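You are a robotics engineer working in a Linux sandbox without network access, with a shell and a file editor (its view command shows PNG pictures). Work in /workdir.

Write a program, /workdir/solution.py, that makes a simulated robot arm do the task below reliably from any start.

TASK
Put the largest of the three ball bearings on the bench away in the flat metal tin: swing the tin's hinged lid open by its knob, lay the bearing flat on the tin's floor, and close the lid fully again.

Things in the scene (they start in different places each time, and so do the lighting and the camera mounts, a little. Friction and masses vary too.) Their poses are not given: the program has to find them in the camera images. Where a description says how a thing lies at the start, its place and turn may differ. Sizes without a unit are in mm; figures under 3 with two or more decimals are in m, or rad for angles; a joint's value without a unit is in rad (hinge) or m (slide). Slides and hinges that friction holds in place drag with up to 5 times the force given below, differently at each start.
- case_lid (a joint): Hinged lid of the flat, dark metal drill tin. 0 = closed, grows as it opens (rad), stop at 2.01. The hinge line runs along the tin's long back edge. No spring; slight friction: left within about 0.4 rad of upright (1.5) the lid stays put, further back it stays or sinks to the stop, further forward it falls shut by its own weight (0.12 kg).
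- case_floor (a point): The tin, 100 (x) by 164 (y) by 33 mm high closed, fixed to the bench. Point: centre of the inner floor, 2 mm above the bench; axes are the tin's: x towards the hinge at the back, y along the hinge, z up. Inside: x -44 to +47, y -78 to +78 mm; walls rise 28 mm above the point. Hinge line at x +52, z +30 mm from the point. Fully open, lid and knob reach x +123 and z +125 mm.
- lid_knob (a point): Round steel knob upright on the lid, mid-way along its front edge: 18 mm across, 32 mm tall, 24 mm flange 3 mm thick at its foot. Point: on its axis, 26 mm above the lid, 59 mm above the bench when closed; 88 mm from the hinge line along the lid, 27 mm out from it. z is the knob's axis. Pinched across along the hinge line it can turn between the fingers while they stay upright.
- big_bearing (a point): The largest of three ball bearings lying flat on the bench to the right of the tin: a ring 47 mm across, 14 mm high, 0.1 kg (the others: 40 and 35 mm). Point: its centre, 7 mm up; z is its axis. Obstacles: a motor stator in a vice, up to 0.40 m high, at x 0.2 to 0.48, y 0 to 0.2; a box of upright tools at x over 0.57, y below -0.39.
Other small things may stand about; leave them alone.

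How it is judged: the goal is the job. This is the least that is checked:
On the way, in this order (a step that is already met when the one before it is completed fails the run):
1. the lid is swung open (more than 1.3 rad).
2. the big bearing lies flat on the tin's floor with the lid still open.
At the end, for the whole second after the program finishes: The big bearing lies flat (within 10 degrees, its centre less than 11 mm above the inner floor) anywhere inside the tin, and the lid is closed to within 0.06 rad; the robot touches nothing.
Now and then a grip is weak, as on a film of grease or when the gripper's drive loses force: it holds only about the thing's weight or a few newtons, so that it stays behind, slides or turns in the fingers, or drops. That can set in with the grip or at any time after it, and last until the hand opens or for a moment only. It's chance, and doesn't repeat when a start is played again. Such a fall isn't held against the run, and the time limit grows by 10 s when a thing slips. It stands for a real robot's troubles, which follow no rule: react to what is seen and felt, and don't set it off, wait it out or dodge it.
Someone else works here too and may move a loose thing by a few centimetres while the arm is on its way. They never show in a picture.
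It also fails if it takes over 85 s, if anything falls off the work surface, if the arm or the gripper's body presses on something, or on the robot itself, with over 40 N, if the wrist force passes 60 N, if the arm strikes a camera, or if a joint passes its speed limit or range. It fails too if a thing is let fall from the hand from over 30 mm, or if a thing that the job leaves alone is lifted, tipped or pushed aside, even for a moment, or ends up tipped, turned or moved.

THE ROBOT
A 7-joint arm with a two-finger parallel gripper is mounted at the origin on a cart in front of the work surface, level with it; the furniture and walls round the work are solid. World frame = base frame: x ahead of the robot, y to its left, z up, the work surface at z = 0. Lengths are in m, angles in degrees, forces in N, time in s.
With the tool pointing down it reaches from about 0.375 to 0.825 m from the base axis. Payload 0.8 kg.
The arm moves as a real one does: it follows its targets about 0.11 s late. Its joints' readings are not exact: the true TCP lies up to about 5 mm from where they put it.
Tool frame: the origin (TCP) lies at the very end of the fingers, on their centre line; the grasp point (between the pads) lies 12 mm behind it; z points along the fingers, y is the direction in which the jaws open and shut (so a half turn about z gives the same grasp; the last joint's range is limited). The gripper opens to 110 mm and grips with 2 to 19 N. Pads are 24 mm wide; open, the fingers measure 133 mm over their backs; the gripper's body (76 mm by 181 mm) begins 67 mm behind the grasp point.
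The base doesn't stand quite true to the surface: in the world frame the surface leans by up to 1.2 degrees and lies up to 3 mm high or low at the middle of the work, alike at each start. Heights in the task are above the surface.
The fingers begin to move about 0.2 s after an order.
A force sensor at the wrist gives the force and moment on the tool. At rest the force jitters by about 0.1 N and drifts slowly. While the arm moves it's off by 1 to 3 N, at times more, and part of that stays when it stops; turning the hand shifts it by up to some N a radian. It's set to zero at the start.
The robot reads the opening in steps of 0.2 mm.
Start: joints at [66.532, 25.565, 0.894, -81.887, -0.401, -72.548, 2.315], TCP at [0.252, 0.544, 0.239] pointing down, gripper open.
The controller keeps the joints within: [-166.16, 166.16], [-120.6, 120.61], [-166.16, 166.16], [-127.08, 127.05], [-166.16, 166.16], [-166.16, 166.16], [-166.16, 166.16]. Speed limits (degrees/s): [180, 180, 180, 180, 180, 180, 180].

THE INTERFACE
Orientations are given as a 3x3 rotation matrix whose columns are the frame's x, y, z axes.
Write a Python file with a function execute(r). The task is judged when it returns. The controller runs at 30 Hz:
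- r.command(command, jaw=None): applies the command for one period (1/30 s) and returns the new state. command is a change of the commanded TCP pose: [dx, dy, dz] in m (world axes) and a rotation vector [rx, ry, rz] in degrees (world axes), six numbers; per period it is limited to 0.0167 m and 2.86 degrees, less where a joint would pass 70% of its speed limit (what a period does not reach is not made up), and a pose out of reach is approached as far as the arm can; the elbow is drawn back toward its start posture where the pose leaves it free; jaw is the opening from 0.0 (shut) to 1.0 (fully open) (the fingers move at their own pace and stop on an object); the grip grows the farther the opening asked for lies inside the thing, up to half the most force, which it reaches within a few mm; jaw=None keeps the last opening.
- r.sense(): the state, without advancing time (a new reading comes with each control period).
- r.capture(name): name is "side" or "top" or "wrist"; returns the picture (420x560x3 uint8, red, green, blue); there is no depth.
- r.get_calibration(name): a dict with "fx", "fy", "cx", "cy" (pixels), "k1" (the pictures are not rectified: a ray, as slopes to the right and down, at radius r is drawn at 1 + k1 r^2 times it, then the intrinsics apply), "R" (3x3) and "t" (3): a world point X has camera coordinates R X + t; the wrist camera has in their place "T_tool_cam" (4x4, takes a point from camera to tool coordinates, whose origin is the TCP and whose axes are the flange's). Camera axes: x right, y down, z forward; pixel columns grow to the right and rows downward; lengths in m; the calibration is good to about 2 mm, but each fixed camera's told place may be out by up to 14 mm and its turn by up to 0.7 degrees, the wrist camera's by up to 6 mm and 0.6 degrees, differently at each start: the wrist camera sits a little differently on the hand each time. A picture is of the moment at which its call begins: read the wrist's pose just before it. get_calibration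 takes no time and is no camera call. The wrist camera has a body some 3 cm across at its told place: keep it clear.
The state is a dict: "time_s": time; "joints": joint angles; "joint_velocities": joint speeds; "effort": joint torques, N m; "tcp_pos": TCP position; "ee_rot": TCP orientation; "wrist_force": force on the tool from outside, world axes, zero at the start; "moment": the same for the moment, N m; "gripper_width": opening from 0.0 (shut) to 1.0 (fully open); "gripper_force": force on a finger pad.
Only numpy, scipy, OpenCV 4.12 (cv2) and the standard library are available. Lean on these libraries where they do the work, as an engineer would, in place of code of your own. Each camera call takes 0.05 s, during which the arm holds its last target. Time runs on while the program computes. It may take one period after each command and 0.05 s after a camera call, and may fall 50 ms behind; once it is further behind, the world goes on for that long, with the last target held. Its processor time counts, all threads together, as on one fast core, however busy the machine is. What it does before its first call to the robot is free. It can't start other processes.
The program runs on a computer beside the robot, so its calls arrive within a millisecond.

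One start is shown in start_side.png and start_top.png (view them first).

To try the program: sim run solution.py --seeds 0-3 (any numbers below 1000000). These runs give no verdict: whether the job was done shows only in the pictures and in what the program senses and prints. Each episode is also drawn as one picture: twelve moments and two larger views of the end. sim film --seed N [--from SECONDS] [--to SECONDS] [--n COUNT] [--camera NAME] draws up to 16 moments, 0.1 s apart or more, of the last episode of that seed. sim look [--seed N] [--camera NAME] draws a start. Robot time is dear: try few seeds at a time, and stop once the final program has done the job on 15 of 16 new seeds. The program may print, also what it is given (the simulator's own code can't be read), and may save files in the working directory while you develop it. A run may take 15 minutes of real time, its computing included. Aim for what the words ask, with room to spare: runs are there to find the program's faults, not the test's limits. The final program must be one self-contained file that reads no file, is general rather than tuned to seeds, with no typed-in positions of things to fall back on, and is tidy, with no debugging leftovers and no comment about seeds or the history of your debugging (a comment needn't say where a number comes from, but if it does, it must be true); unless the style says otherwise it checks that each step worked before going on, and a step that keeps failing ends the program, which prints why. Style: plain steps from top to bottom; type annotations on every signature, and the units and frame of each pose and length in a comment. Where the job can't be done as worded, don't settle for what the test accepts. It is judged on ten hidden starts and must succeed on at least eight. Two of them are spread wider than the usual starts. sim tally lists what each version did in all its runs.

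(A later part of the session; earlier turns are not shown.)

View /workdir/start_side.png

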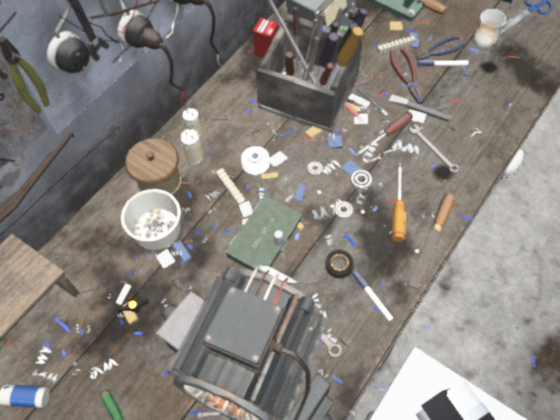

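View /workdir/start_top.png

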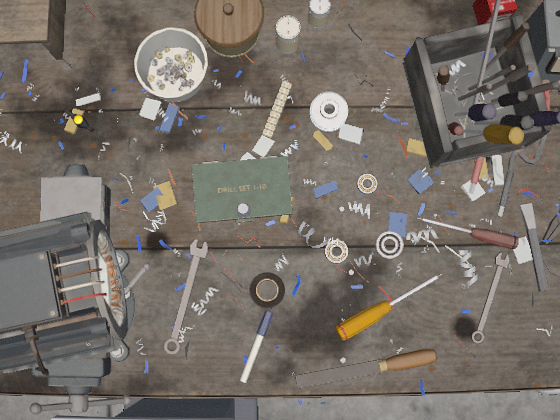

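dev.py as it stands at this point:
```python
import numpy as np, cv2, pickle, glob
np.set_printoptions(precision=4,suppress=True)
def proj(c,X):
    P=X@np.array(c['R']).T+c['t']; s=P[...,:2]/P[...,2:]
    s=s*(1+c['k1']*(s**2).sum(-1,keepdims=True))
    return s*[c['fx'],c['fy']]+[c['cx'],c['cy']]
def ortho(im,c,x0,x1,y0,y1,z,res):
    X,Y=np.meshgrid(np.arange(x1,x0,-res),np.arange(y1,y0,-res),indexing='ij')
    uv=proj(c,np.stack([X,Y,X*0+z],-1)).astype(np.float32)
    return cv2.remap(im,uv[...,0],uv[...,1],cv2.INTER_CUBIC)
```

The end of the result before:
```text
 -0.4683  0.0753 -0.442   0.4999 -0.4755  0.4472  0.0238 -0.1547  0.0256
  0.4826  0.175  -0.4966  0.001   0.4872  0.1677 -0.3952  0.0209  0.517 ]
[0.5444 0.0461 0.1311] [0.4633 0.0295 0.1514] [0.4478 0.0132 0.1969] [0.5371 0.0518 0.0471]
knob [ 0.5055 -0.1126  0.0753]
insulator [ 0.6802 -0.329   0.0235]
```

```bash
cd /workdir; python3 a1.py | grep -A1 '^\[' | head -3
cat > solution.py <<'E'
"""Open the drill tin, lay the largest bearing in it and close the lid again.

Lengths are in m and forces in N. Angles are in rad unless a name ends in _DEG.
Frames: "world" is the robot's base; "tool" is at the TCP (z along the fingers, y along the jaws);
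"tin" is at the centre of the tin's inner floor (x to the hinge, y along it, z up).
A pose is a 4x4 matrix that takes points from its own frame to the world frame.
"""
from collections.abc import Callable
from dataclasses import dataclass
from typing import Any

import cv2
import numpy as np
from scipy.optimize import least_squares
from scipy.spatial.transform import Rotation

Array = np.ndarray

# The robot.
PERIOD = 1 / 30  # s
FULL_OPENING = 0.110  # m
GRASP_DEPTH = 0.012  # m, from the TCP back to the middle of the pads
PAD_MARK = (0.0015, -0.0245)  # m, tool frame: a pad's upper face, y outside the opening and z

# The tin (m, tin frame) and its lid (m, lid frame: at the hinge, the tin's axes when closed).
FLOOR_HEIGHT = 0.002  # above the bench
HINGE = np.array([0.052, 0.0, 0.030])
LID_BACK, LID_FRONT, LID_HALF_LENGTH, LID_TOP = -0.002, -0.102, 0.082, 0.001
KNOB = np.array([-0.088, 0.0, 0.027])
KNOB_WIDTH = 0.018


class StepFailed(Exception):
    """A step did not work; the message says why."""


# ---------------------------------------------------------------- geometry

def pose(position: Any, rotvec: Any = (0.0, 0.0, 0.0)) -> Array:
    """The pose with this position (m) and rotation vector (rad)."""
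    matrix = np.eye(4)
    matrix[:3, :3] = Rotation.from_rotvec(rotvec).as_matrix()
    matrix[:3, 3] = position
    return matrix


def apply(frame: Array, points: Any) -> Array:
    """Points (m) given in a frame, expressed in that frame's parent."""
    return np.asarray(points) @ frame[:3, :3].T + frame[:3, 3]


def hand_pose(position: Any, yaw: float, lean: float = 0.0) -> Array:
    """Tool pose with the fingers down and the camera towards yaw; lean (rad) raises the camera."""
    matrix = pose(position)
    matrix[:3, :3] = Rotation.from_euler("ZYX", [yaw, -lean, np.pi]).as_matrix()
    return matrix


def yaw_of(frame: Array) -> float:
    """Heading (rad) of a frame's x axis in the world."""
    return float(np.arctan2(frame[1, 0], frame[0, 0]))


def lid_pose(tin: Array, angle: float) -> Array:
    """World pose of the lid frame at this opening angle (rad)."""
    return tin @ pose(HINGE, (0.0, angle, 0.0))


# ---------------------------------------------------------------- pictures

@dataclass
class View:
    """A picture with the world pose of the camera that took it."""
    image: Array
    calibration: dict
    camera: Array

    def lens(self) -> tuple[Array, Array]:
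        """OpenCV's camera matrix and distortion."""
        c = self.calibration
        return (np.array([[c["fx"], 0, c["cx"]], [0, c["fy"], c["cy"]], [0, 0, 1.0]]),
                np.array([c["k1"], 0, 0, 0.0]))

    def project(self, points: Array) -> Array:
        """Pixels of world points (m)."""
        local = apply(np.linalg.inv(self.camera), points)
        return cv2.projectPoints(local, np.zeros(3), np.zeros(3), *self.lens())[0][:, 0]

    def rectify(self, channel: Array, plane: Array, half: float, step: float) -> tuple[Array, Array]:
        """Resample a channel on a plane's x-y square of +-half (m), step (m) to the pixel.

        Also returns the matrix that takes (column, row, 1) to world points (m).
        """
        to_plane = np.array([[step, 0, -half], [0, step, -half], [0, 0, 0], [0, 0, 1.0]])
        to_camera = (np.linalg.inv(self.camera) @ plane @ to_plane)[:3]
        size = round(2 * half / step) + 1
        maps = cv2.initUndistortRectifyMap(*self.lens(), np.linalg.inv(to_camera), np.eye(3),
                                           (size, size), cv2.CV_32FC1)
        flat = cv2.remap(channel, *maps, cv2.INTER_LINEAR, borderValue=float(np.median(channel[::8, ::8])))
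        return flat, (plane @ to_plane)[:3]

    def green(self) -> Array:
        """A channel in which the tin's paint stands out."""
        return cv2.GaussianBlur(self.image @ np.float32([-0.75, 1.0, -0.25]), (0, 0), 0.8)

    def bright(self) -> Array:
        """A channel in which bare steel stands out."""
        return cv2.cvtColor(self.image, cv2.COLOR_RGB2GRAY).astype(np.float32)


def fit_edges(view: View, channel: Array, outline: Callable[[Array], tuple[Array, Array]],
              guess: Array, spread: Array, reaches: tuple[int, ...]) -> tuple[Array, float]:
    """Fit a model's edges to the picture; returns its parameters and the share of edge found.

    outline(parameters) gives world points (m) on the edges and the directions in which the channel
    falls there. spread is how far each parameter may be from the guess; reaches are in pixels.
    """
    parameters, share = guess, 0.0
    for reach in reaches:
        points, outward = outline(parameters)
        pixels = view.project(points)
        normals = view.project(points + 0.001 * outward) - pixels
        normals /= np.linalg.norm(normals, axis=1, keepdims=True)
        steps = np.arange(-reach - 1, reach + 1.01, 0.25)
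        probes = (pixels[:, None] + normals[:, None] * steps[:, None]).astype(np.float32)
        profile = cv2.remap(channel, probes, None, cv2.INTER_CUBIC, borderMode=cv2.BORDER_REPLICATE)
        fall = profile[:, :-8] - profile[:, 8:]
        edges = pixels + normals * steps[4:-4][fall.argmax(axis=1), None]
        clear = fall.max(axis=1) > max(0.4 * np.percentile(fall.max(axis=1), 70), 3.0)

        def misfit(trial: Array) -> Array:
            across = ((view.project(outline(trial)[0]) - edges) * normals).sum(axis=1)
            return np.r_[across[clear], (trial - guess) / spread]

        fit = least_squares(misfit, parameters, loss="cauchy", f_scale=reach / 4, x_scale=spread, max_nfev=8)
        parameters = fit.x
        share = float((np.abs(fit.fun[:-len(guess)]) < 1.0).sum() / len(points))
    return parameters, share


def lid_outline(lid: Array) -> tuple[Array, Array]:
    """World points (m) round the lid's outer face, and their outward directions."""
    along = np.linspace(-LID_HALF_LENGTH + 0.004, LID_HALF_LENGTH - 0.004, 40)
    across = np.linspace(LID_FRONT + 0.004, LID_BACK - 0.004, 26)
    rows = [(LID_FRONT, y, LID_TOP, -1, 0, 0) for y in along if abs(y) > 0.022]
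    rows += [(LID_BACK, y, LID_TOP, 1, 0, 0) for y in along if not 0.034 < abs(y) < 0.066]
    rows += [(x, side * LID_HALF_LENGTH, LID_TOP, 0, side, 0) for x in across for side in (-1, 1)]
    table = np.array(rows)
    return apply(lid, table[:, :3]), table[:, 3:] @ lid[:3, :3].T


def spot_tin(view: View) -> Array:
    """Rough world pose of the closed tin: the green rectangle of the lid's size on the bench."""
    step, lid_height = 0.003, FLOOR_HEIGHT + HINGE[2] + LID_TOP
    green = np.clip(view.green() / (view.bright() + 10), -0.05, 0.18)
    flat, to_world = view.rectify(green, pose((0.55, -0.15, lid_height)), 0.33, step)
    size = np.array([LID_BACK - LID_FRONT, 2 * LID_HALF_LENGTH]) / step
    found = []
    for yaw_deg in range(-45, 46, 3):
        inner, outer = np.zeros((2, 75, 75), np.float32)
        for mask, margin in ((inner, 0), (outer, 7)):
            corners = cv2.boxPoints(((37, 37), tuple(size + margin), yaw_deg))
            cv2.fillConvexPoly(mask, np.int32(corners * 16), 1, shift=4)
        rim = outer - inner
        _, contrast, _, at = cv2.minMaxLoc(cv2.filter2D(flat, -1, inner / inner.sum() - rim / rim.sum()))
        found.append((contrast, yaw_deg, at))
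    contrast, yaw_deg, at = max(found)
    if contrast < 0.04:
        raise StepFailed("the tin is not in the top picture")
    x, y, _ = to_world @ (*at, 1)
    return pose((x, y, FLOOR_HEIGHT), (0.0, 0.0, np.radians(yaw_deg)))


def fit_tin(view: View, rough: Array, reaches: tuple[int, ...]) -> Array:
    """World pose of the closed tin from a wrist picture of its lid."""
    def outline(shift: Array) -> tuple[Array, Array]:
        return lid_outline(lid_pose(rough @ pose(shift[:3], shift[3:]), 0.0))

    spread = np.array([0.03, 0.03, 0.01, 0.01, 0.01, 0.1])
    shift, share = fit_edges(view, view.green(), outline, np.zeros(6), spread, reaches)
    if share < 0.5:
        raise StepFailed(f"only {share:.0%} of the lid's outline shows in the wrist picture")
    return rough @ pose(shift[:3], shift[3:])


def correct_mount(view: View, opening: float) -> Array:
    """The wrist camera's pose in the tool frame, corrected by where the two pads show.

    view.camera is the told pose in the tool frame; opening (m) is that of the fingers.
    """
    marks = np.array([(0.0, side * (opening / 2 + PAD_MARK[0]), PAD_MARK[1]) for side in (-1, 1)])
    red, green, blue = cv2.split(view.image.astype(np.float32))
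    cyan = green * ((green > 1.2 * red) & (blue > 1.3 * red))
    seen = []
    for column, row in view.project(marks).astype(int):
        left, top = column - 40, row - 55
        window = cyan[top:top + 110, left:left + 80]
        mask = np.uint8(window > 0.8 * np.sort(window, axis=None)[-100])
        mask = cv2.morphologyEx(mask, cv2.MORPH_OPEN, np.ones((5, 3), np.uint8))
        count, _, stats, centres = cv2.connectedComponentsWithStats(mask)
        strips = [i for i in range(1, count) if 36 <= stats[i, cv2.CC_STAT_HEIGHT] <= 52]
        if len(strips) != 1:
            raise StepFailed("the finger pads do not show in the wrist picture")
        seen.append(centres[strips[0]] + (left, top))

    def mount(change: Array) -> Array:
        return view.camera @ pose(change[:3], (0.0, 0.0, change[3]))

    def misfit(change: Array) -> Array:
        return (View(view.image, view.calibration, mount(change)).project(marks) - seen).ravel()

    return mount(least_squares(misfit, np.zeros(4)).x)


# ---------------------------------------------------------------- the arm

class Arm:
    """Smooth tool motions, the fingers and the cameras."""

    def __init__(self, robot: Any) -> None:
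        self.robot = robot
        self.state = robot.sense()
        self.target = self.tool()  # commanded world pose of the tool
        self.jaw = 1.0
        self.wrist = robot.get_calibration("wrist")
        self.mount = np.array(self.wrist["T_tool_cam"])  # camera pose in the tool frame

    def tool(self) -> Array:
        """Measured world pose of the tool."""
        matrix = pose(self.state["tcp_pos"])
        matrix[:3, :3] = self.state["ee_rot"]
        return matrix

    def opening(self) -> float:
        """Distance between the pads (m)."""
        return self.state["gripper_width"] * FULL_OPENING

    def force(self) -> Array:
        """Force on the tool (N, world axes)."""
        return np.array(self.state["wrist_force"])

    def step(self, target: Array) -> None:
        """Command this world pose of the tool for one period."""
        turn = Rotation.from_matrix(target[:3, :3] @ self.target[:3, :3].T).as_rotvec(degrees=True)
        self.state = self.robot.command(np.r_[target[:3, 3] - self.target[:3, 3], turn], self.jaw)
        self.target = target

    def wait(self, seconds: float) -> None:
        """Hold the target."""
        for _ in range(round(seconds / PERIOD)):
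            self.step(self.target)

    def move(self, goal: Array, speed: float = 0.35, limit: float = 15.0) -> bool:
        """Go straight to a world pose at up to speed (m/s); False if stopped by a force over limit (N)."""
        start, rest = self.target, self.force()
        shift = goal[:3, 3] - start[:3, 3]
        turn = Rotation.from_matrix(goal[:3, :3] @ start[:3, :3].T).as_rotvec()
        length = np.linalg.norm(shift)
        seconds = max(1.5 * length / speed, 1.5 * np.linalg.norm(turn) / 1.2, np.sqrt(6 * length / 1.5), 0.1)
        for time in np.linspace(0, 1, int(seconds / PERIOD) + 2)[1:]:
            done = time * time * (3 - 2 * time)
            target = pose(start[:3, 3] + done * shift, done * turn)
            target[:3, :3] = target[:3, :3] @ start[:3, :3]
            self.step(target)
            if np.linalg.norm(self.force() - rest) > limit:
                self.step(self.tool())
                return False
        return True

    def go(self, goal: Array, speed: float = 0.35) -> None:
        """Move to a world pose through free space."""
        if not self.move(goal, speed):
            raise StepFailed("the hand met something on its way")

    def settle(self) -> None:
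        """Let the arm come to rest in free space, and take where it is as the target."""
        self.wait(0.35)
        self.target = self.tool()

    def set_opening(self, opening: float, wait: bool = True) -> None:
        """Order this opening (m) and, if asked, wait until the fingers stop."""
        self.jaw = opening / FULL_OPENING
        if wait:
            self.wait(0.3)
            for _ in range(20):
                before = self.opening()
                self.wait(0.1)
                if abs(self.opening() - before) < 0.0005:
                    break

    def look(self) -> View:
        """A wrist picture, taken at rest."""
        self.settle()
        return View(self.robot.capture("wrist"), self.wrist, self.tool() @ self.mount)

    def look_from_top(self) -> View:
        """A picture from the fixed top camera."""
        calibration = self.robot.get_calibration("top")
        to_camera = pose(calibration["t"])
        to_camera[:3, :3] = calibration["R"]
        return View(self.robot.capture("top"), calibration, np.linalg.inv(to_camera))
E
cat > a3.py <<'E'
from solution import *
import pickle,time
np.set_printoptions(precision=2,suppress=True)
d=pickle.load(open('data/survey.pkl','rb'));S=d['shots'];c=d['wrist_c'];T=np.array(c['T_tool_cam'])
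tc=pose(d['top_c']['t']);tc[:3,:3]=d['top_c']['R']
t0=time.time();rough=spot_tin(View(d['top'],d['top_c'],np.linalg.inv(tc)));print(rough[:3,3]*1000,np.degrees(yaw_of(rough)),time.time()-t0)
for i in (0,1,2,3,9,10):
    M=correct_mount(View(S[i][1],c,T),S[i][0]['gripper_width']*.11); D=np.linalg.inv(T)@M
    print((M-T)[:3,3]*1000,Rotation.from_matrix(D[:3,:3]).as_rotvec(degrees=True))
M=correct_mount(View(S[2][1],c,T),.11)
for MM in (T,M):
  for i in range(1,9):
    s,im=S[i];P=pose(s['tcp_pos']);P[:3,:3]=s['ee_rot'];v=View(im,c,P@MM);t0=time.time()
    tin=fit_tin(v,rough,(30,12,4,2));dt=time.time()-t0
    def ol(p):
        a=np.linspace(0,2*np.pi,30,endpoint=False);n=np.c_[np.cos(a),np.sin(a),0*a]
        return apply(tin,[p[0],p[1],.063]+p[2]*n),n
    k,sh=fit_edges(v,v.bright(),ol,np.array([-.036,0,.009]),np.ones(3)*.01,(6,3,2))
    print(i,tin[:3,3]*1000,Rotation.from_matrix(tin[:3,:3]).as_euler('ZYX',degrees=True),k*1000,round(sh,2),round(dt,3))
E
python3 a3.py
```

```text
[ -1.7833   2.9059 -30.8487   1.3073] [ 0.2534 -1.6594  0.3671  0.8071  0.2974 -1.2839  0.2347  1.0868  0.3043
 -1.4394  0.3497  0.8444 -0.2116 -0.1707 -0.0556  0.2083 -0.5676  0.145
--
[ 547. -120.    2.] -12.0 0.0628669261932373
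[ 2.19 -2.48  6.07] [0.   0.   0.45]
[ 2.16 -2.44  6.08] [-0.   0.   0.5]
[ 2.12 -2.48  6.09] [-0.    0.    0.45]
[ 2.22 -3.2   5.34] [-0.   -0.   -0.12]
[ 2.09 -3.02  5.6 ] [-0. -0.  0.]
[ 2.09 -3.02  5.6 ] [-0. -0. -0.]
1 [ 537.75 -117.44    4.79] [-10.86   0.07   0.16] [-37.25  -0.65   8.56] 1.0 0.031
2 [ 537.37 -118.75    4.32] [-10.89   0.31   0.3 ] [-37.32  -0.66   8.56] 1.0 0.029
3 [ 537.24 -118.75    4.22] [-10.91   0.51   0.24] [-37.34  -0.72   8.52] 1.0 0.029
4 [ 537.36 -118.69    4.25] [-10.88   0.21   0.36] [-37.31  -0.61   8.56] 0.9 0.03
5 [ 537.25 -118.69    4.3 ] [-10.91   0.43   0.19] [-37.19  -0.78   8.49] 0.7 0.027
6 [ 539.13 -120.4     3.65] [-11.07   0.7    0.07] [-37.32  -0.9    8.53] 1.0 0.032
7 [ 537.17 -116.36    4.89] [-11.01  -0.14   0.78] [-37.43  -3.19   8.07] 0.3 0.032
8 [ 537.32 -119.18    4.36] [-11.01   0.38   0.48] [-37.22  -0.66   8.53] 1.0 0.034
1 [ 540.04 -115.22   -1.2 ] [-11.31   0.07   0.1 ] [-37.18  -0.58   8.55] 1.0 0.03
2 [ 539.42 -116.33   -1.68] [-11.34   0.38   0.21] [-37.35  -0.61   8.54] 1.0 0.036
3 [ 539.39 -116.36   -1.73] [-11.34   0.35   0.15] [-37.28  -0.69   8.52] 1.0 0.028
4 [ 539.44 -116.29   -1.71] [-11.33   0.17   0.28] [-37.25  -0.52   8.56] 0.9 0.029
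5 [ 539.35 -116.29   -1.72] [-11.33   0.36   0.09] [-37.18  -0.78   8.49] 0.7 0.029
6 [ 539.25 -117.26   -2.31] [-11.47   0.44   0.05] [-37.28  -0.83   8.55] 1.0 0.034
7 [ 540.35 -115.9    -1.17] [-11.42  -0.09   0.54] [-37.54  -3.17   7.86] 0.33 0.032
8 [ 539.4  -116.83   -1.7 ] [-11.43   0.38   0.25] [-37.25  -0.73   8.52] 1.0 0.034
```

```bash
cd /workdir; cat >> a3.py <<'E'
print()
import solution
for i in (1,2,3,4,6,8):
    s,im=S[i];P=pose(s['tcp_pos']);P[:3,:3]=s['ee_rot'];v=View(im,c,P@M)
    tin=fit_tin(v,rough,(30,12,4,2))
    def ol(p):
        L=lid_pose(tin@pose(p[:3],[0,0,p[3]]),0);L=L@np.diag([1+p[4],1,1,1])
        return lid_outline(L)
    k,sh=fit_edges(v,v.green(),ol,np.zeros(5),np.array([.1,.1,.1,1,1]),(3,2,2));print(k*1000,sh)
o,tw=v.rectify(im.astype(np.float32),tin@pose([0,0,.031]),.09,.0002)
cv2.rectangle(o,(200,40),(700,860),(255,0,0),1);cv2.circle(o,(270,450),60,(255,0,0),1)
o2,tw=v.rectify(im.astype(np.float32),tin@pose([0,0,.063]),.09,.0002);cv2.circle(o2,(270,450),45,(255,0,0),1)
cv2.imwrite('m.png',np.hstack([o,o2])[...,::-1])
E
python3 a3.py | tail -6
```

View /workdir/m.png

```text
[-0.03  0.   -0.17  0.29  0.34] 0.9813084112149533
[-0.06 -0.01  0.03 -0.34 -1.12] 0.9719626168224299
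[-0.01  0.01  0.03 -0.09 -0.65] 0.9065420560747663
[-0.03  0.01 -0.01  0.24 -1.13] 0.9252336448598131
[-0.02  0.02  0.09 -0.69 -0.11] 0.8411214953271028
[-0.07 -0.01  0.06  0.64 -2.24] 0.9532710280373832
[ WARN:0@1.270] global loadsave.cpp:1063 imwrite_ Unsupported depth image for selected encoder is fallbacked to CV_8U.
```

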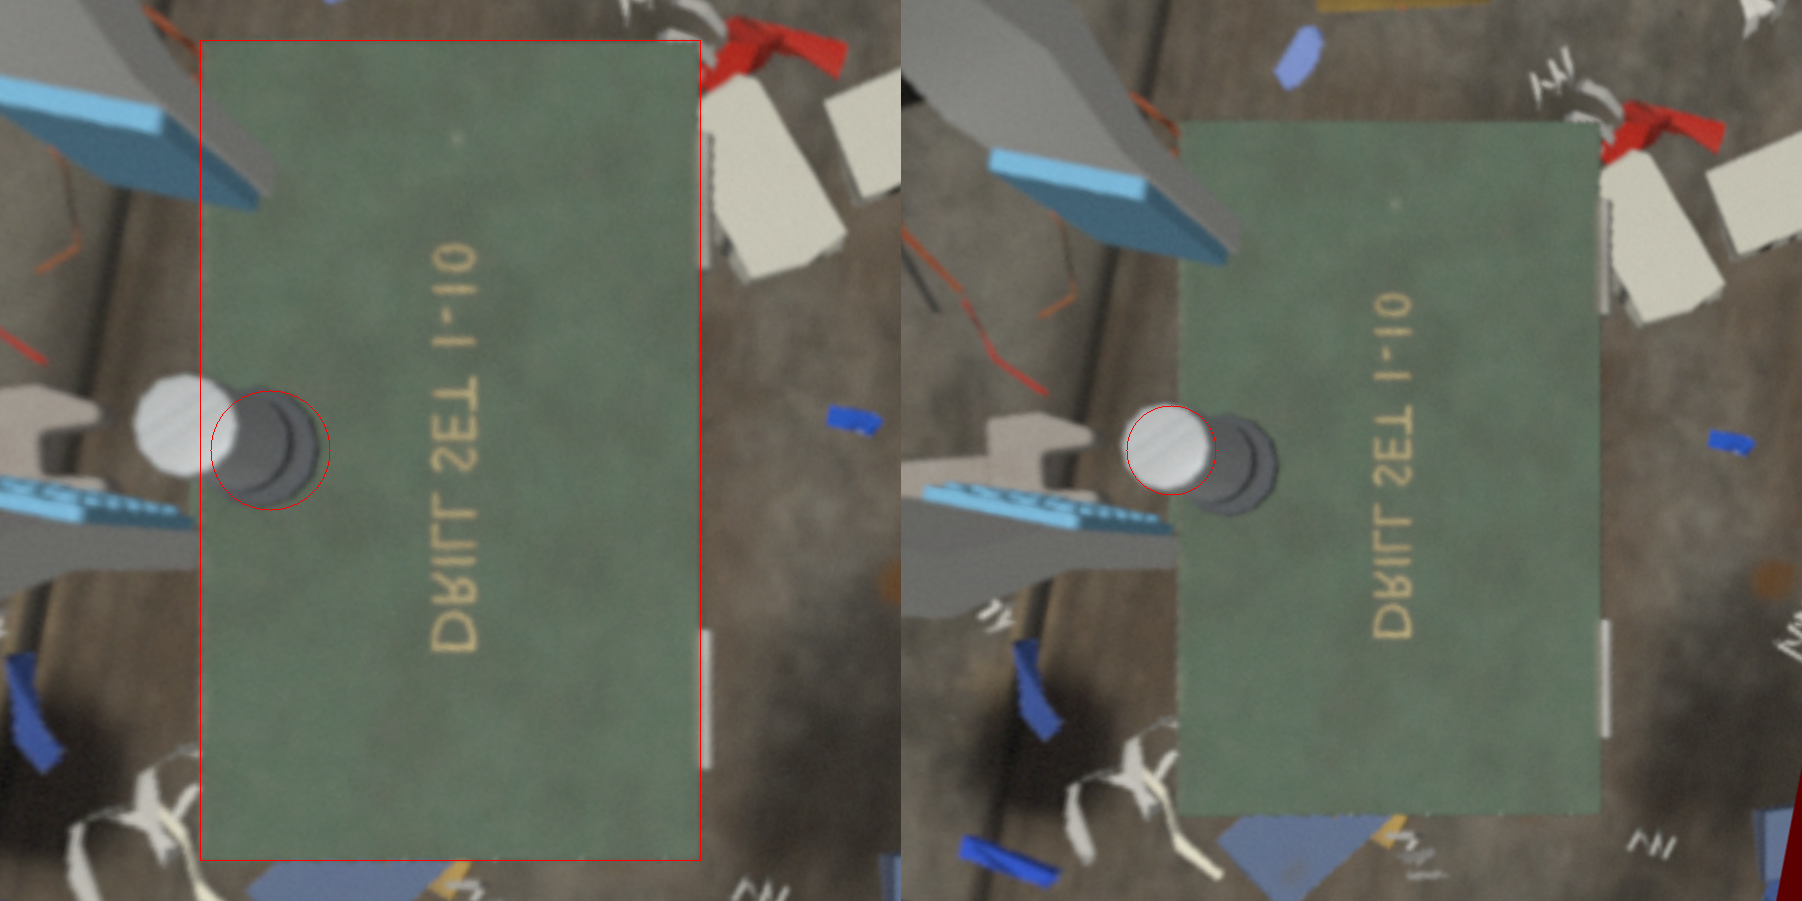

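```bash
cd /workdir; python3 - <<'E'
s=open('solution.py').read()
s=s.replace("-0.002, -0.102, 0.082","-0.001, -0.101, 0.082")
s=s.replace("view.camera @ pose(change[:3], (0.0, 0.0, change[3]))","view.camera @ pose(change)").replace("least_squares(misfit, np.zeros(4))","least_squares(misfit, np.zeros(3))")
open('solution.py','w').write(s)
E
cat > exp.txt <<'E'

import pickle
def execute(r):
    np.set_printoptions(precision=1,suppress=True)
    arm=Arm(r); out=[]
    tin=spot_tin(arm.look_from_top()); yaw=yaw_of(tin)
    p=arm.tool()[:3,3]
    arm.go(hand_pose((p[0],p[1],.46),.8)); arm.go(hand_pose((.56,-.14,.46),yaw))
    q=apply(tin,(-.045,0,.14)); q[1]=min(q[1],-.1)
    arm.go(hand_pose(q,yaw)); v=arm.look()
    M=correct_mount(View(v.image,arm.wrist,arm.mount),arm.opening()); print('mount',(M-arm.mount)[:3,3]*1000); arm.mount=M; v.camera=arm.tool()@M
    tin=fit_tin(v,tin,(30,12,4,2)); print(tin[:3,3]*1000); yaw=yaw_of(tin)
    arm.go(hand_pose(apply(tin,(-.036,0,.085)),yaw)); v=arm.look(); tin=fit_tin(v,tin,(4,2)); print(tin[:3,3]*1000,arm.state['time_s'])
    arm.set_opening(.01)
    arm.go(hand_pose(apply(tin,(0.005,-.03,.085)),yaw));arm.go(hand_pose(apply(tin,(0.005,-.03,.038)),yaw));arm.settle()
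    f0=arm.force()
    for i in range(100):
        arm.step(pose((0,0,-.00015))@arm.target); f=arm.force()-f0
        if i%3==0 and f[2]>.5: print('touch',apply(np.linalg.inv(tin),[arm.tool()[:3,3],arm.target[:3,3]])[:,2]*1000-31,f)
        if f[2]>8: break
    arm.go(hand_pose(apply(tin,(0.005,-.03,.085)),yaw))
    def at(a): return hand_pose(apply(lid_pose(tin,a),KNOB)-(0,0,GRASP_DEPTH),yaw)
    def shots(a):
        for x,z in ((-.07,.18),(-.02,.17),(.05,.17)):
            arm.go(hand_pose(apply(tin,(x,-.02,z)),yaw)); out.append((a,arm.look()))
    for a0,a1 in ((0,1.2),(1.2,1.8)):
        arm.set_opening(.045,False);arm.go(pose((0,0,.04))@at(a0));arm.settle();arm.go(at(a0),.1);arm.settle()
        f0=arm.force();arm.set_opening(0);print('grip',arm.opening()*1000,arm.state['gripper_force'],arm.force()-f0)
        n=int(50*(a1-a0))+20
        for i in range(n+1):
            u=i/n;a=a0+(a1-a0)*u*u*(3-2*u);arm.step(at(a))
            if i%6==0: print(round(a,2),round(arm.opening()*1000,1),(arm.force()-f0)@tin[:3,:3])
        arm.wait(.3);print((arm.tool()-arm.target)[:3,3]*1000,arm.force()-f0);out.append((a1,View(r.capture('wrist'),arm.wrist,arm.tool()@arm.mount)));arm.set_opening(.045);arm.go(pose((0,0,.07))@at(a1));arm.set_opening(.11,False);shots(a1)
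    pickle.dump((tin,[(a,v.image,v.calibration,v.camera) for a,v in out]),open('data/lid.pkl','wb'))
E
cat solution.py exp.txt > probe.py; sim run probe.py --seeds 2
python3 -c "
from dev import *
t,d=pickle.load(open('data/lid.pkl','rb'))
ims=[s[1] for s in d]
cv2.imwrite('m.png',np.vstack([np.hstack(ims[i*4:i*4+4]) for i in range(2)])[...,::-1])
"
```

View /workdir/m.png

```text
seed 2: ran (29.95 s)
  peaks (forces smoothed over 0.04 s; joint_speed as a share of its limit): {'wrist_N': 9.75, 'joint_speed': 0.27}; upsets: ['bearing_a was moved 19 mm at 6.5 s']
  printed:
    mount [ 3.3 -1.8  3.7]
    [ 544.9 -122.5   -1.9]
    [ 544.9 -122.3   -1.7] 6.8667
    touch [5.1 4.1] [-1.1  0.5  3.1]
    touch [5.  3.6] [-2.4  1.2  6.5]
    grip 17.948106336489438 9.500516653060913 [-0.4 -0.2  0.2]
    0.0 17.9 [-0.3 -0.5  0.3]
    0.02 17.9 [0.1 0.1 0.9]
    0.07 17.9 [ 4.1 -0.5 -4.4]
    0.15 17.9 [ 1.6  0.  -3.8]
    0.26 17.9 [-1.2  0.2 -3. ]
    0.38 17.9 [-5.7  1.1  0.1]
    0.51 17.9 [-6.5  1.2  2.1]
    0.64 17.9 [-5.   0.7  0.3]
    0.78 17.9 [-5.6  1.3  1.5]
    0.9 17.9 [-4.9  1.5  3.7]
    1.01 17.9 [-5.   1.5  5.8]
    1.1 17.9 [-3.8  2.   5.5]
    1.17 17.9 [-3.2  2.2  5.4]
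    1.2 17.7 [-2.8  2.2  5.4]
    [2.3 0.2 2.3] [-2.5  2.7  6.2]
    grip 17.741806263656226 9.517563238405273 [-0.5  1.   0.7]
    1.2 17.7 [-0.5  1.   0.8]
    1.22 17.7 [-0.2  1.8  0.4]
    1.29 17.7 [-3.   0.4 -0.2]
    1.38 17.7 [-2.6  0.8 -1.9]
    1.48 17.7 [-2.2  1.6 -2. ]
    1.59 17.7 [-2.7  2.9 -2.2]
    1.69 17.7 [-2.8  3.1 -2.2]
    1.76 17.7 [-3.3  4.1 -2. ]
    1.8 17.7 [-3.4  4.1 -2.4]
    [0.4 1.3 0.1] [-2.5  4.7 -2.2]
seed 2 drawn, picture: /workdir/pics/film_3_2.png
1 run
```

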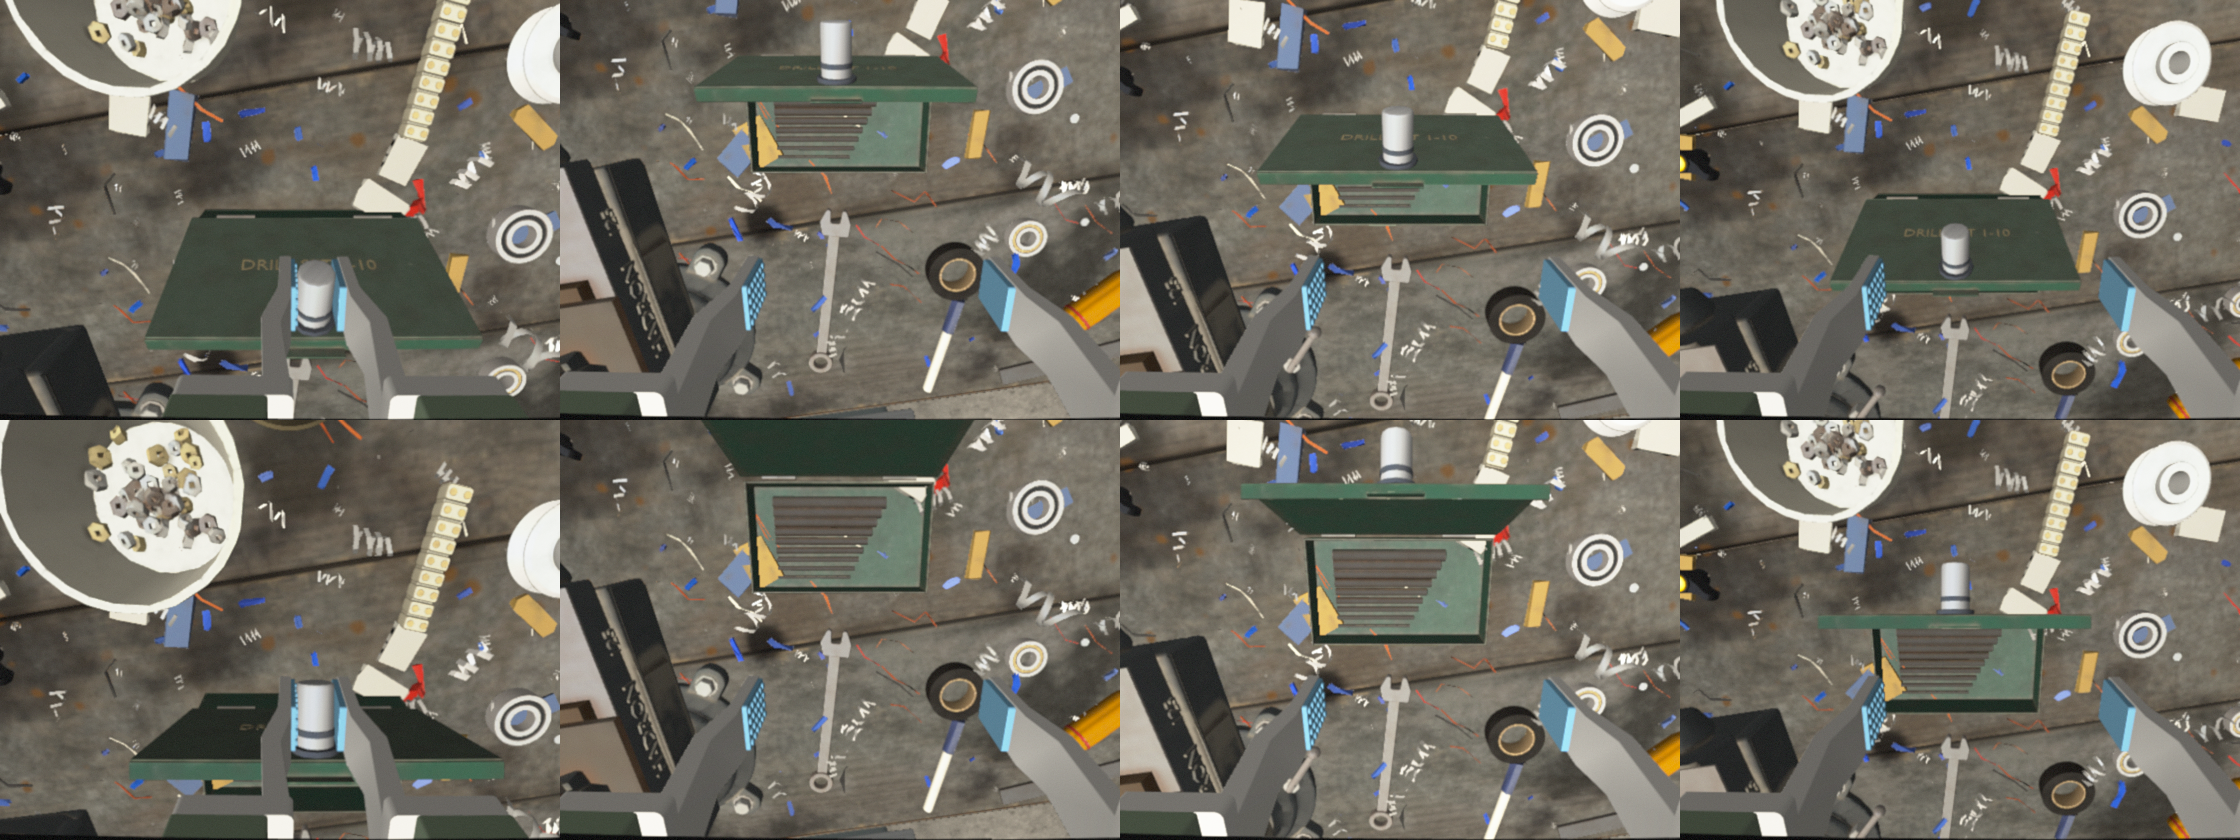

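```bash
cd /workdir; cat > a4.py <<'E'
from solution import *
import pickle,time
np.set_printoptions(precision=2,suppress=True)
d=pickle.load(open('data/survey.pkl','rb'));S=d['shots'];c=d['wrist_c'];T=np.array(c['T_tool_cam'])
M=correct_mount(View(S[2][1],c,T),.11)
v=View(S[2][1],c,M)
outs=[]
for y in (0.055,0.058):
  P=np.eye(4);P[:3,0]=(1,0,0);P[:3,1]=(0,0,1);P[:3,2]=(0,-1,0);P[:3,3]=(0,y,-.015)
  o,_=v.rectify(v.image,P,.03,.0001)
  for z in range(-40,11,10): cv2.line(o,(0,(z+45)*10),(600,(z+45)*10),(255,0,0),1);cv2.putText(o,str(z),(0,(z+45)*10),0,.6,(255,255,0),2)
  for x in (-12,0,12): cv2.line(o,(300+x*10,0),(300+x*10,600),(255,0,0),1)
  outs.append(o)
tin,L=pickle.load(open('data/lid.pkl','rb'))
a=[]
for i in (2,3,6,7):
  ang,im,cal,cam=L[i];v=View(im,cal,cam);o=cv2.resize(im,None,fx=2,fy=2,interpolation=cv2.INTER_CUBIC)
  for z in (.001,-.005):
    pts=apply(lid_pose(tin,ang),[(-.101,.082,z),(-.101,-.082,z),(-.001,-.082,z),(-.001,.082,z)])
    cv2.polylines(o,[np.int32(v.project(pts)*2+.5)],True,(255,0,0),1)
  a.append(o[:600,220:820])
cv2.imwrite('m.png',np.vstack([np.hstack([x[:600,:600] for x in outs]+[a[0]]),np.hstack(a[1:])])[...,::-1])
E
python3 a4.py
```

View /workdir/m.png

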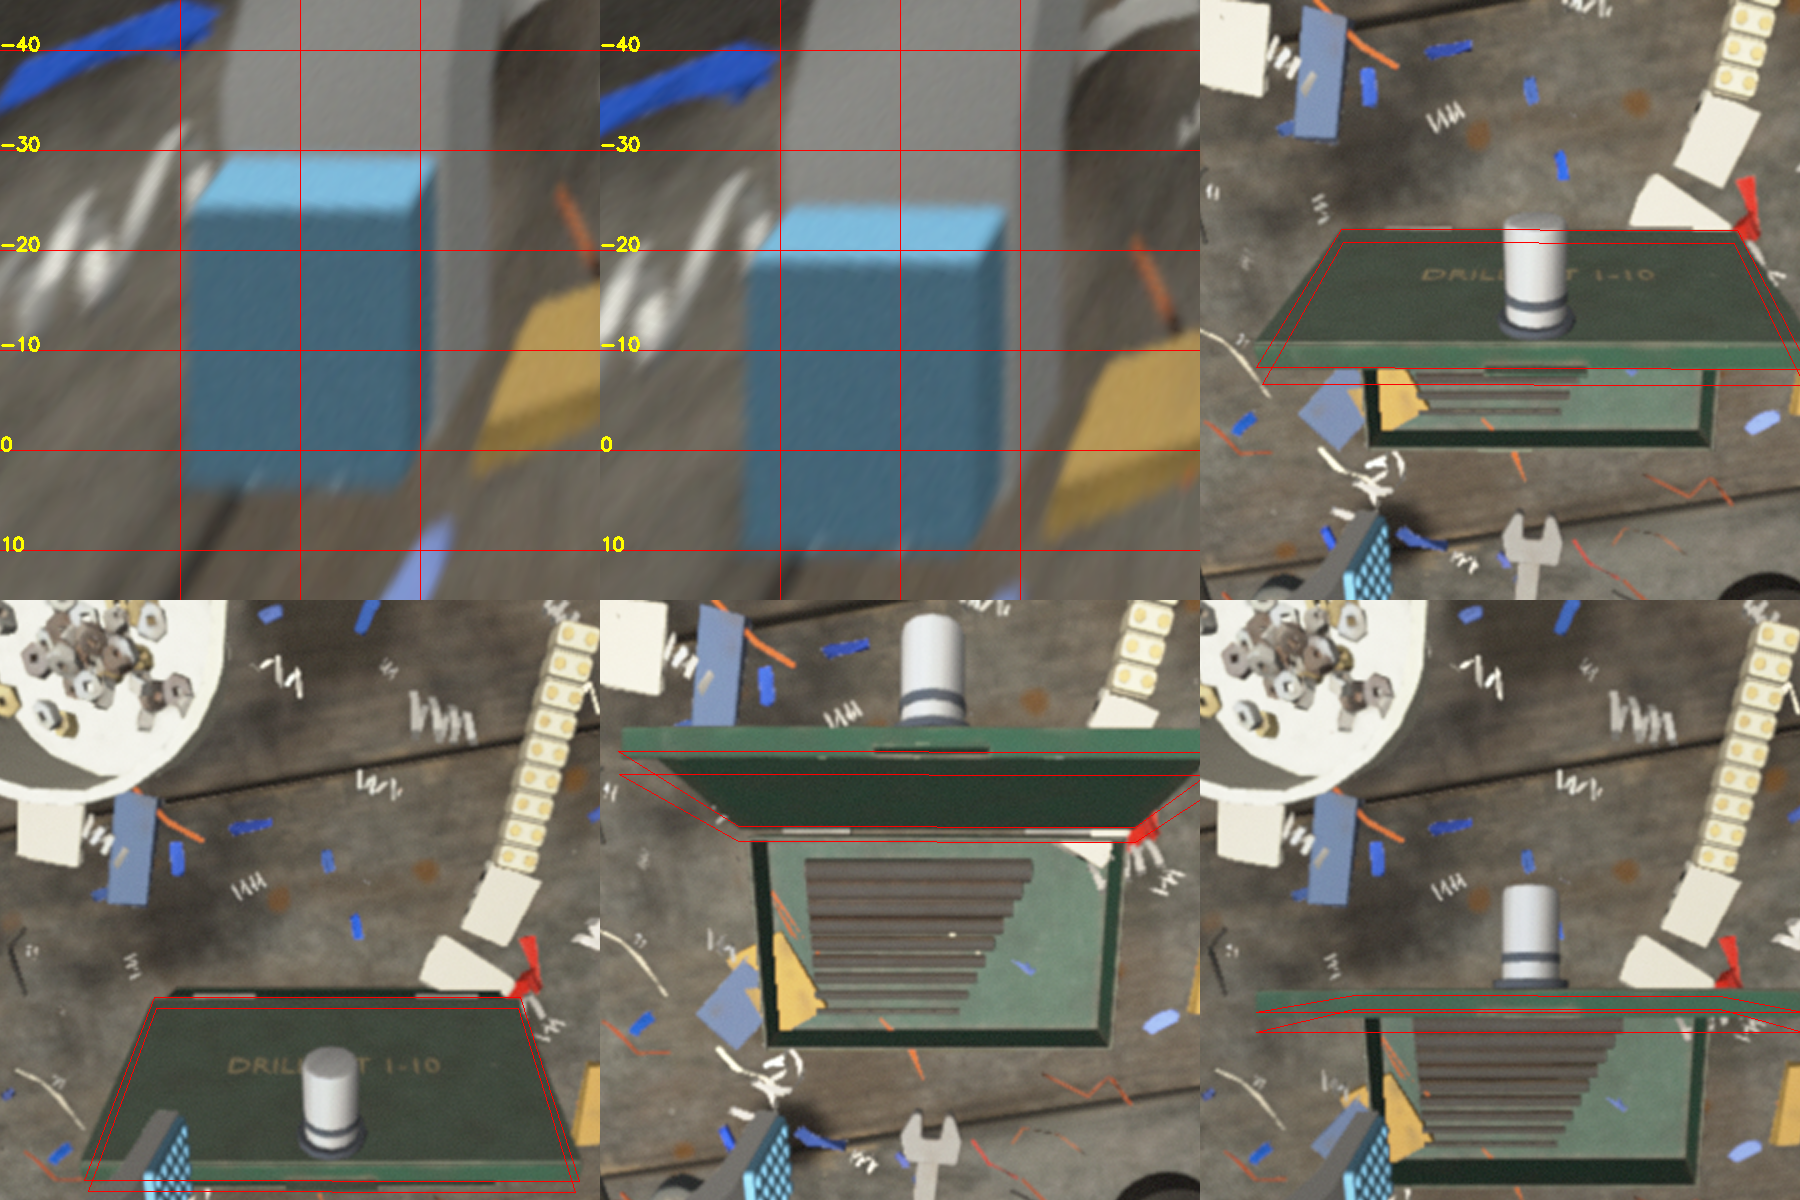

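```bash
cd /workdir; python3 - <<'E'
s=open('solution.py').read()
s=s.replace("(0.0015, -0.0245)","(0.0015, -0.029)")
s=s.replace("KNOB_WIDTH = 0.018\n","""KNOB_WIDTH, KNOB_HEIGHT, LID_RIM = 0.018, 0.032, 0.007

# The bearings (m): bright rings on a face as (inner radius, outer radius), and their height.
BIG_RINGS = ((0.0102, 0.0147), (0.0192, 0.0235))
SMALL_RINGS = (((0.0085, 0.020),), ((0.0075, 0.0175),))
BEARING_WIDTH, BEARING_HEIGHT = 0.047, 0.014
""")
s=s.replace('''def correct_mount(''','''def lid_angle(view: View, tin: Array) -> float:
    """Opening angle (rad) at which the outlines of lid and knob best explain the green in the picture."""
    def silhouette(frame: Array, points: Any) -> Array:
        hull = cv2.convexHull(np.int32(16 * view.project(apply(frame, points))))
        return cv2.fillConvexPoly(np.zeros(view.image.shape[:2], np.uint8), hull, 1, shift=4)

    def block(bottom: float) -> list:
        return [(x, y, z) for x in (LID_FRONT, LID_BACK) for y in (-LID_HALF_LENGTH, LID_HALF_LENGTH)
                for z in (bottom, LID_TOP)]

    tint = view.green() / (view.bright() + 15)
    green = np.clip((tint - np.median(tint) - 0.085) / 0.04, -1, 1)
    on_box = silhouette(lid_pose(tin, 0.0), block(-HINGE[2])) > 0
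    for_lid = np.where(on_box, np.minimum(green, 0.1), green)  # the box is green whatever the lid does
    knob = [(KNOB[0] + KNOB_WIDTH / 2 * np.cos(turn), KNOB_WIDTH / 2 * np.sin(turn), LID_TOP + height)
            for turn in np.arange(12) * np.pi / 6 for height in (0.0, KNOB_HEIGHT)]

    def score(angle: float) -> float:
        lid = lid_pose(tin, angle)
        on_knob = silhouette(lid, knob) > 0
        on_lid = (silhouette(lid, block(LID_TOP - LID_RIM)) > 0) & ~on_knob
        return for_lid[on_lid].sum() - green[on_knob].sum()

    rough = max(np.arange(0.0, 2.05, 0.04), key=score)
    return float(max(rough + np.arange(-0.04, 0.041, 0.005), key=score))


def spot_rings(view: View, plane: Array, half: float, rings: tuple) -> list[tuple[float, Array]]:
    """The four best matches (correlation, world point in m) of a ring pattern on a square of a plane."""
    step, reach = 0.001, round(rings[-1][1] * 1000) + 4
    radius = step * np.hypot(*np.mgrid[-reach:reach + 1, -reach:reach + 1])
    template = sum(np.clip(np.minimum(radius - inner, outer - radius) / step + 0.5, 0, 1) for inner, outer in rings)
    flat, to_world = view.rectify(view.bright(), plane, half, step)
    match = cv2.matchTemplate(flat, cv2.GaussianBlur(np.float32(template), (0, 0), 0.7), cv2.TM_CCOEFF_NORMED)
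    found = []
    for _ in range(4):
        _, score, _, (column, row) = cv2.minMaxLoc(match)
        found.append((score, to_world @ (column + reach, row + reach, 1)))
        cv2.circle(match, (column, row), 30, -1.0, cv2.FILLED)
    return found


def fit_bearing(view: View, rough: Array) -> tuple[Array, float]:
    """World pose of the big bearing's upper face near a rough one, and the share of its edges found."""
    turns = np.linspace(0, 2 * np.pi, 32, endpoint=False)
    spokes = np.c_[np.cos(turns), np.sin(turns), 0 * turns]
    points = np.vstack([radius * spokes for ring in BIG_RINGS for radius in ring])
    outward = np.vstack([-spokes, spokes] * len(BIG_RINGS))

    def face(shift: Array) -> Array:
        return rough @ pose(shift[:3], (shift[3], shift[4], 0.0))

    def outline(shift: Array) -> tuple[Array, Array]:
        frame = face(shift)
        return apply(frame, points), outward @ frame[:3, :3].T

    spread = np.array([0.02, 0.02, 0.02, 0.1, 0.1])
    shift, share = fit_edges(view, view.bright(), outline, np.zeros(5), spread, (4, 3, 2))
    return face(shift), share


def correct_mount(''')
open('solution.py','w').write(s)
E
cat > a5.py <<'E'
from solution import *
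import pickle,time
np.set_printoptions(precision=2,suppress=True)
tin,L=pickle.load(open('data/lid.pkl','rb'))
for a,im,cal,cam in L:
    t0=time.time();v=View(im,cal,cam);print(a,round(lid_angle(v,tin),3),round(time.time()-t0,3))
d=pickle.load(open('data/survey.pkl','rb'));S=d['shots'];c=d['wrist_c'];T=np.array(c['T_tool_cam'])
M=correct_mount(View(S[2][1],c,T),.11)
def V(i):
    s,im=S[i];P=pose(s['tcp_pos']);P[:3,:3]=s['ee_rot'];return View(im,c,P@M)
tin=fit_tin(V(2),pose((.547,-.12,.002),(0,0,-.2)),(30,12,4,2));print(tin[:3,3]*1000)
print([round(lid_angle(V(i),tin),3) for i in (1,2,3,8)])
A=np.zeros((3,3));b=np.zeros(3)
for i in (1,6,9,10,11):
    v=V(i);t0=time.time();f=spot_rings(v,pose((.52,-.35,.014)),.16,BIG_RINGS);F,sh=fit_bearing(v,pose(f[0][1]));dt=time.time()-t0
    print(i,[round(x[0],2) for x in f],F[:3,3]*1000,F[:3,2],sh,round(dt,3))
    for R in SMALL_RINGS: print('    ',[(round(s,2),(p[:2]*1000).round()) for s,p in spot_rings(v,pose((.52,-.35,.012)),.16,R)])
    o=v.camera[:3,3];u=F[:3,3]-o;u/=np.linalg.norm(u);N=np.eye(3)-np.outer(u,u);A+=N;b+=N@o
X=np.linalg.solve(A,b);print('tri',X*1000)
for i in (9,10,11):
    v=V(i);F,sh=fit_bearing(v,pose(X));t=np.linspace(0,6.28,40);sp=np.c_[np.cos(t),np.sin(t),0*t];o=v.camera[:3,3];C=o+(F[:3,3]-o)*(X[2]-o[2])/(F[2,3]-o[2])
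    print([float((fit_edges(v,v.bright(),lambda p:(C+p[0]*sp,sg*sp),np.array([r]),np.array([.01]),(2,2))[0][0]*1000).round(2)) for r,sg in zip(np.ravel(BIG_RINGS),(-1,1,-1,1))])
E
python3 a5.py
```

```text
1.2 1.26 0.029
1.2 1.27 0.024
1.2 1.27 0.023
1.2 1.27 0.023
1.8 1.875 0.024
1.8 2.07 0.021
1.8 1.865 0.024
1.8 1.865 0.024
[ 538.41 -115.74    2.81]
[-0.035, -0.03, -0.035, -0.025]
1 [0.94, 0.52, 0.29, 0.25] [ 565.83 -355.57    6.09] [ 0.01 -0.02  1.  ] 1.0 0.016
     [(0.7, array([ 459., -420.])), (0.41, array([ 618., -252.])), (0.4, array([ 484., -358.])), (0.4, array([ 394., -257.]))]
     [(0.59, array([ 458., -420.])), (0.44, array([ 620., -212.])), (0.43, array([ 640., -358.])), (0.42, array([ 486., -356.]))]
6 [0.91, 0.29, 0.26, 0.23] [ 565.64 -358.57    7.85] [ 0.02 -0.02  1.  ] 1.0 0.014
     [(0.48, array([ 411., -324.])), (0.46, array([ 510., -432.])), (0.43, array([ 456., -244.])), (0.4, array([ 518., -237.]))]
     [(0.66, array([ 410., -325.])), (0.47, array([ 508., -431.])), (0.44, array([ 487., -368.])), (0.42, array([ 618., -212.]))]
9 [0.94, 0.39, 0.35, 0.3] [ 567.63 -354.3     8.3 ] [-0.   -0.02  1.  ] 1.0 0.017
     [(0.92, array([ 459., -424.])), (0.74, array([ 402., -334.])), (0.49, array([ 640., -363.])), (0.47, array([ 610., -470.]))]
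     [(0.92, array([ 402., -335.])), (0.71, array([ 459., -424.])), (0.56, array([ 640., -364.])), (0.55, array([ 560., -480.]))]
10 [0.93, 0.29, 0.28, 0.28] [ 566.84 -354.98    9.66] [ 0.01 -0.02  1.  ] 1.0 0.014
     [(0.74, array([ 402., -334.])), (0.48, array([ 460., -424.])), (0.45, array([ 613., -468.])), (0.41, array([ 445., -378.]))]
     [(0.91, array([ 402., -335.])), (0.52, array([ 615., -470.])), (0.5, array([ 563., -479.])), (0.49, array([ 641., -364.]))]
11 [0.93, 0.41, 0.27, 0.27] [ 566.83 -355.36   10.37] [ 0.01 -0.02  1.  ] 1.0 0.014
     [(0.87, array([ 460., -425.])), (0.44, array([ 613., -467.])), (0.4, array([ 490., -367.])), (0.39, array([ 627., -215.]))]
     [(0.7, array([ 460., -424.])), (0.51, array([ 616., -468.])), (0.48, array([ 624., -216.])), (0.48, array([ 564., -478.]))]
tri [ 566.73 -354.62   10.35]
[10.08, 14.87, 18.8, 23.4]
[10.2, 14.84, 18.94, 23.5]
[10.24, 14.86, 19.0, 23.55]
```

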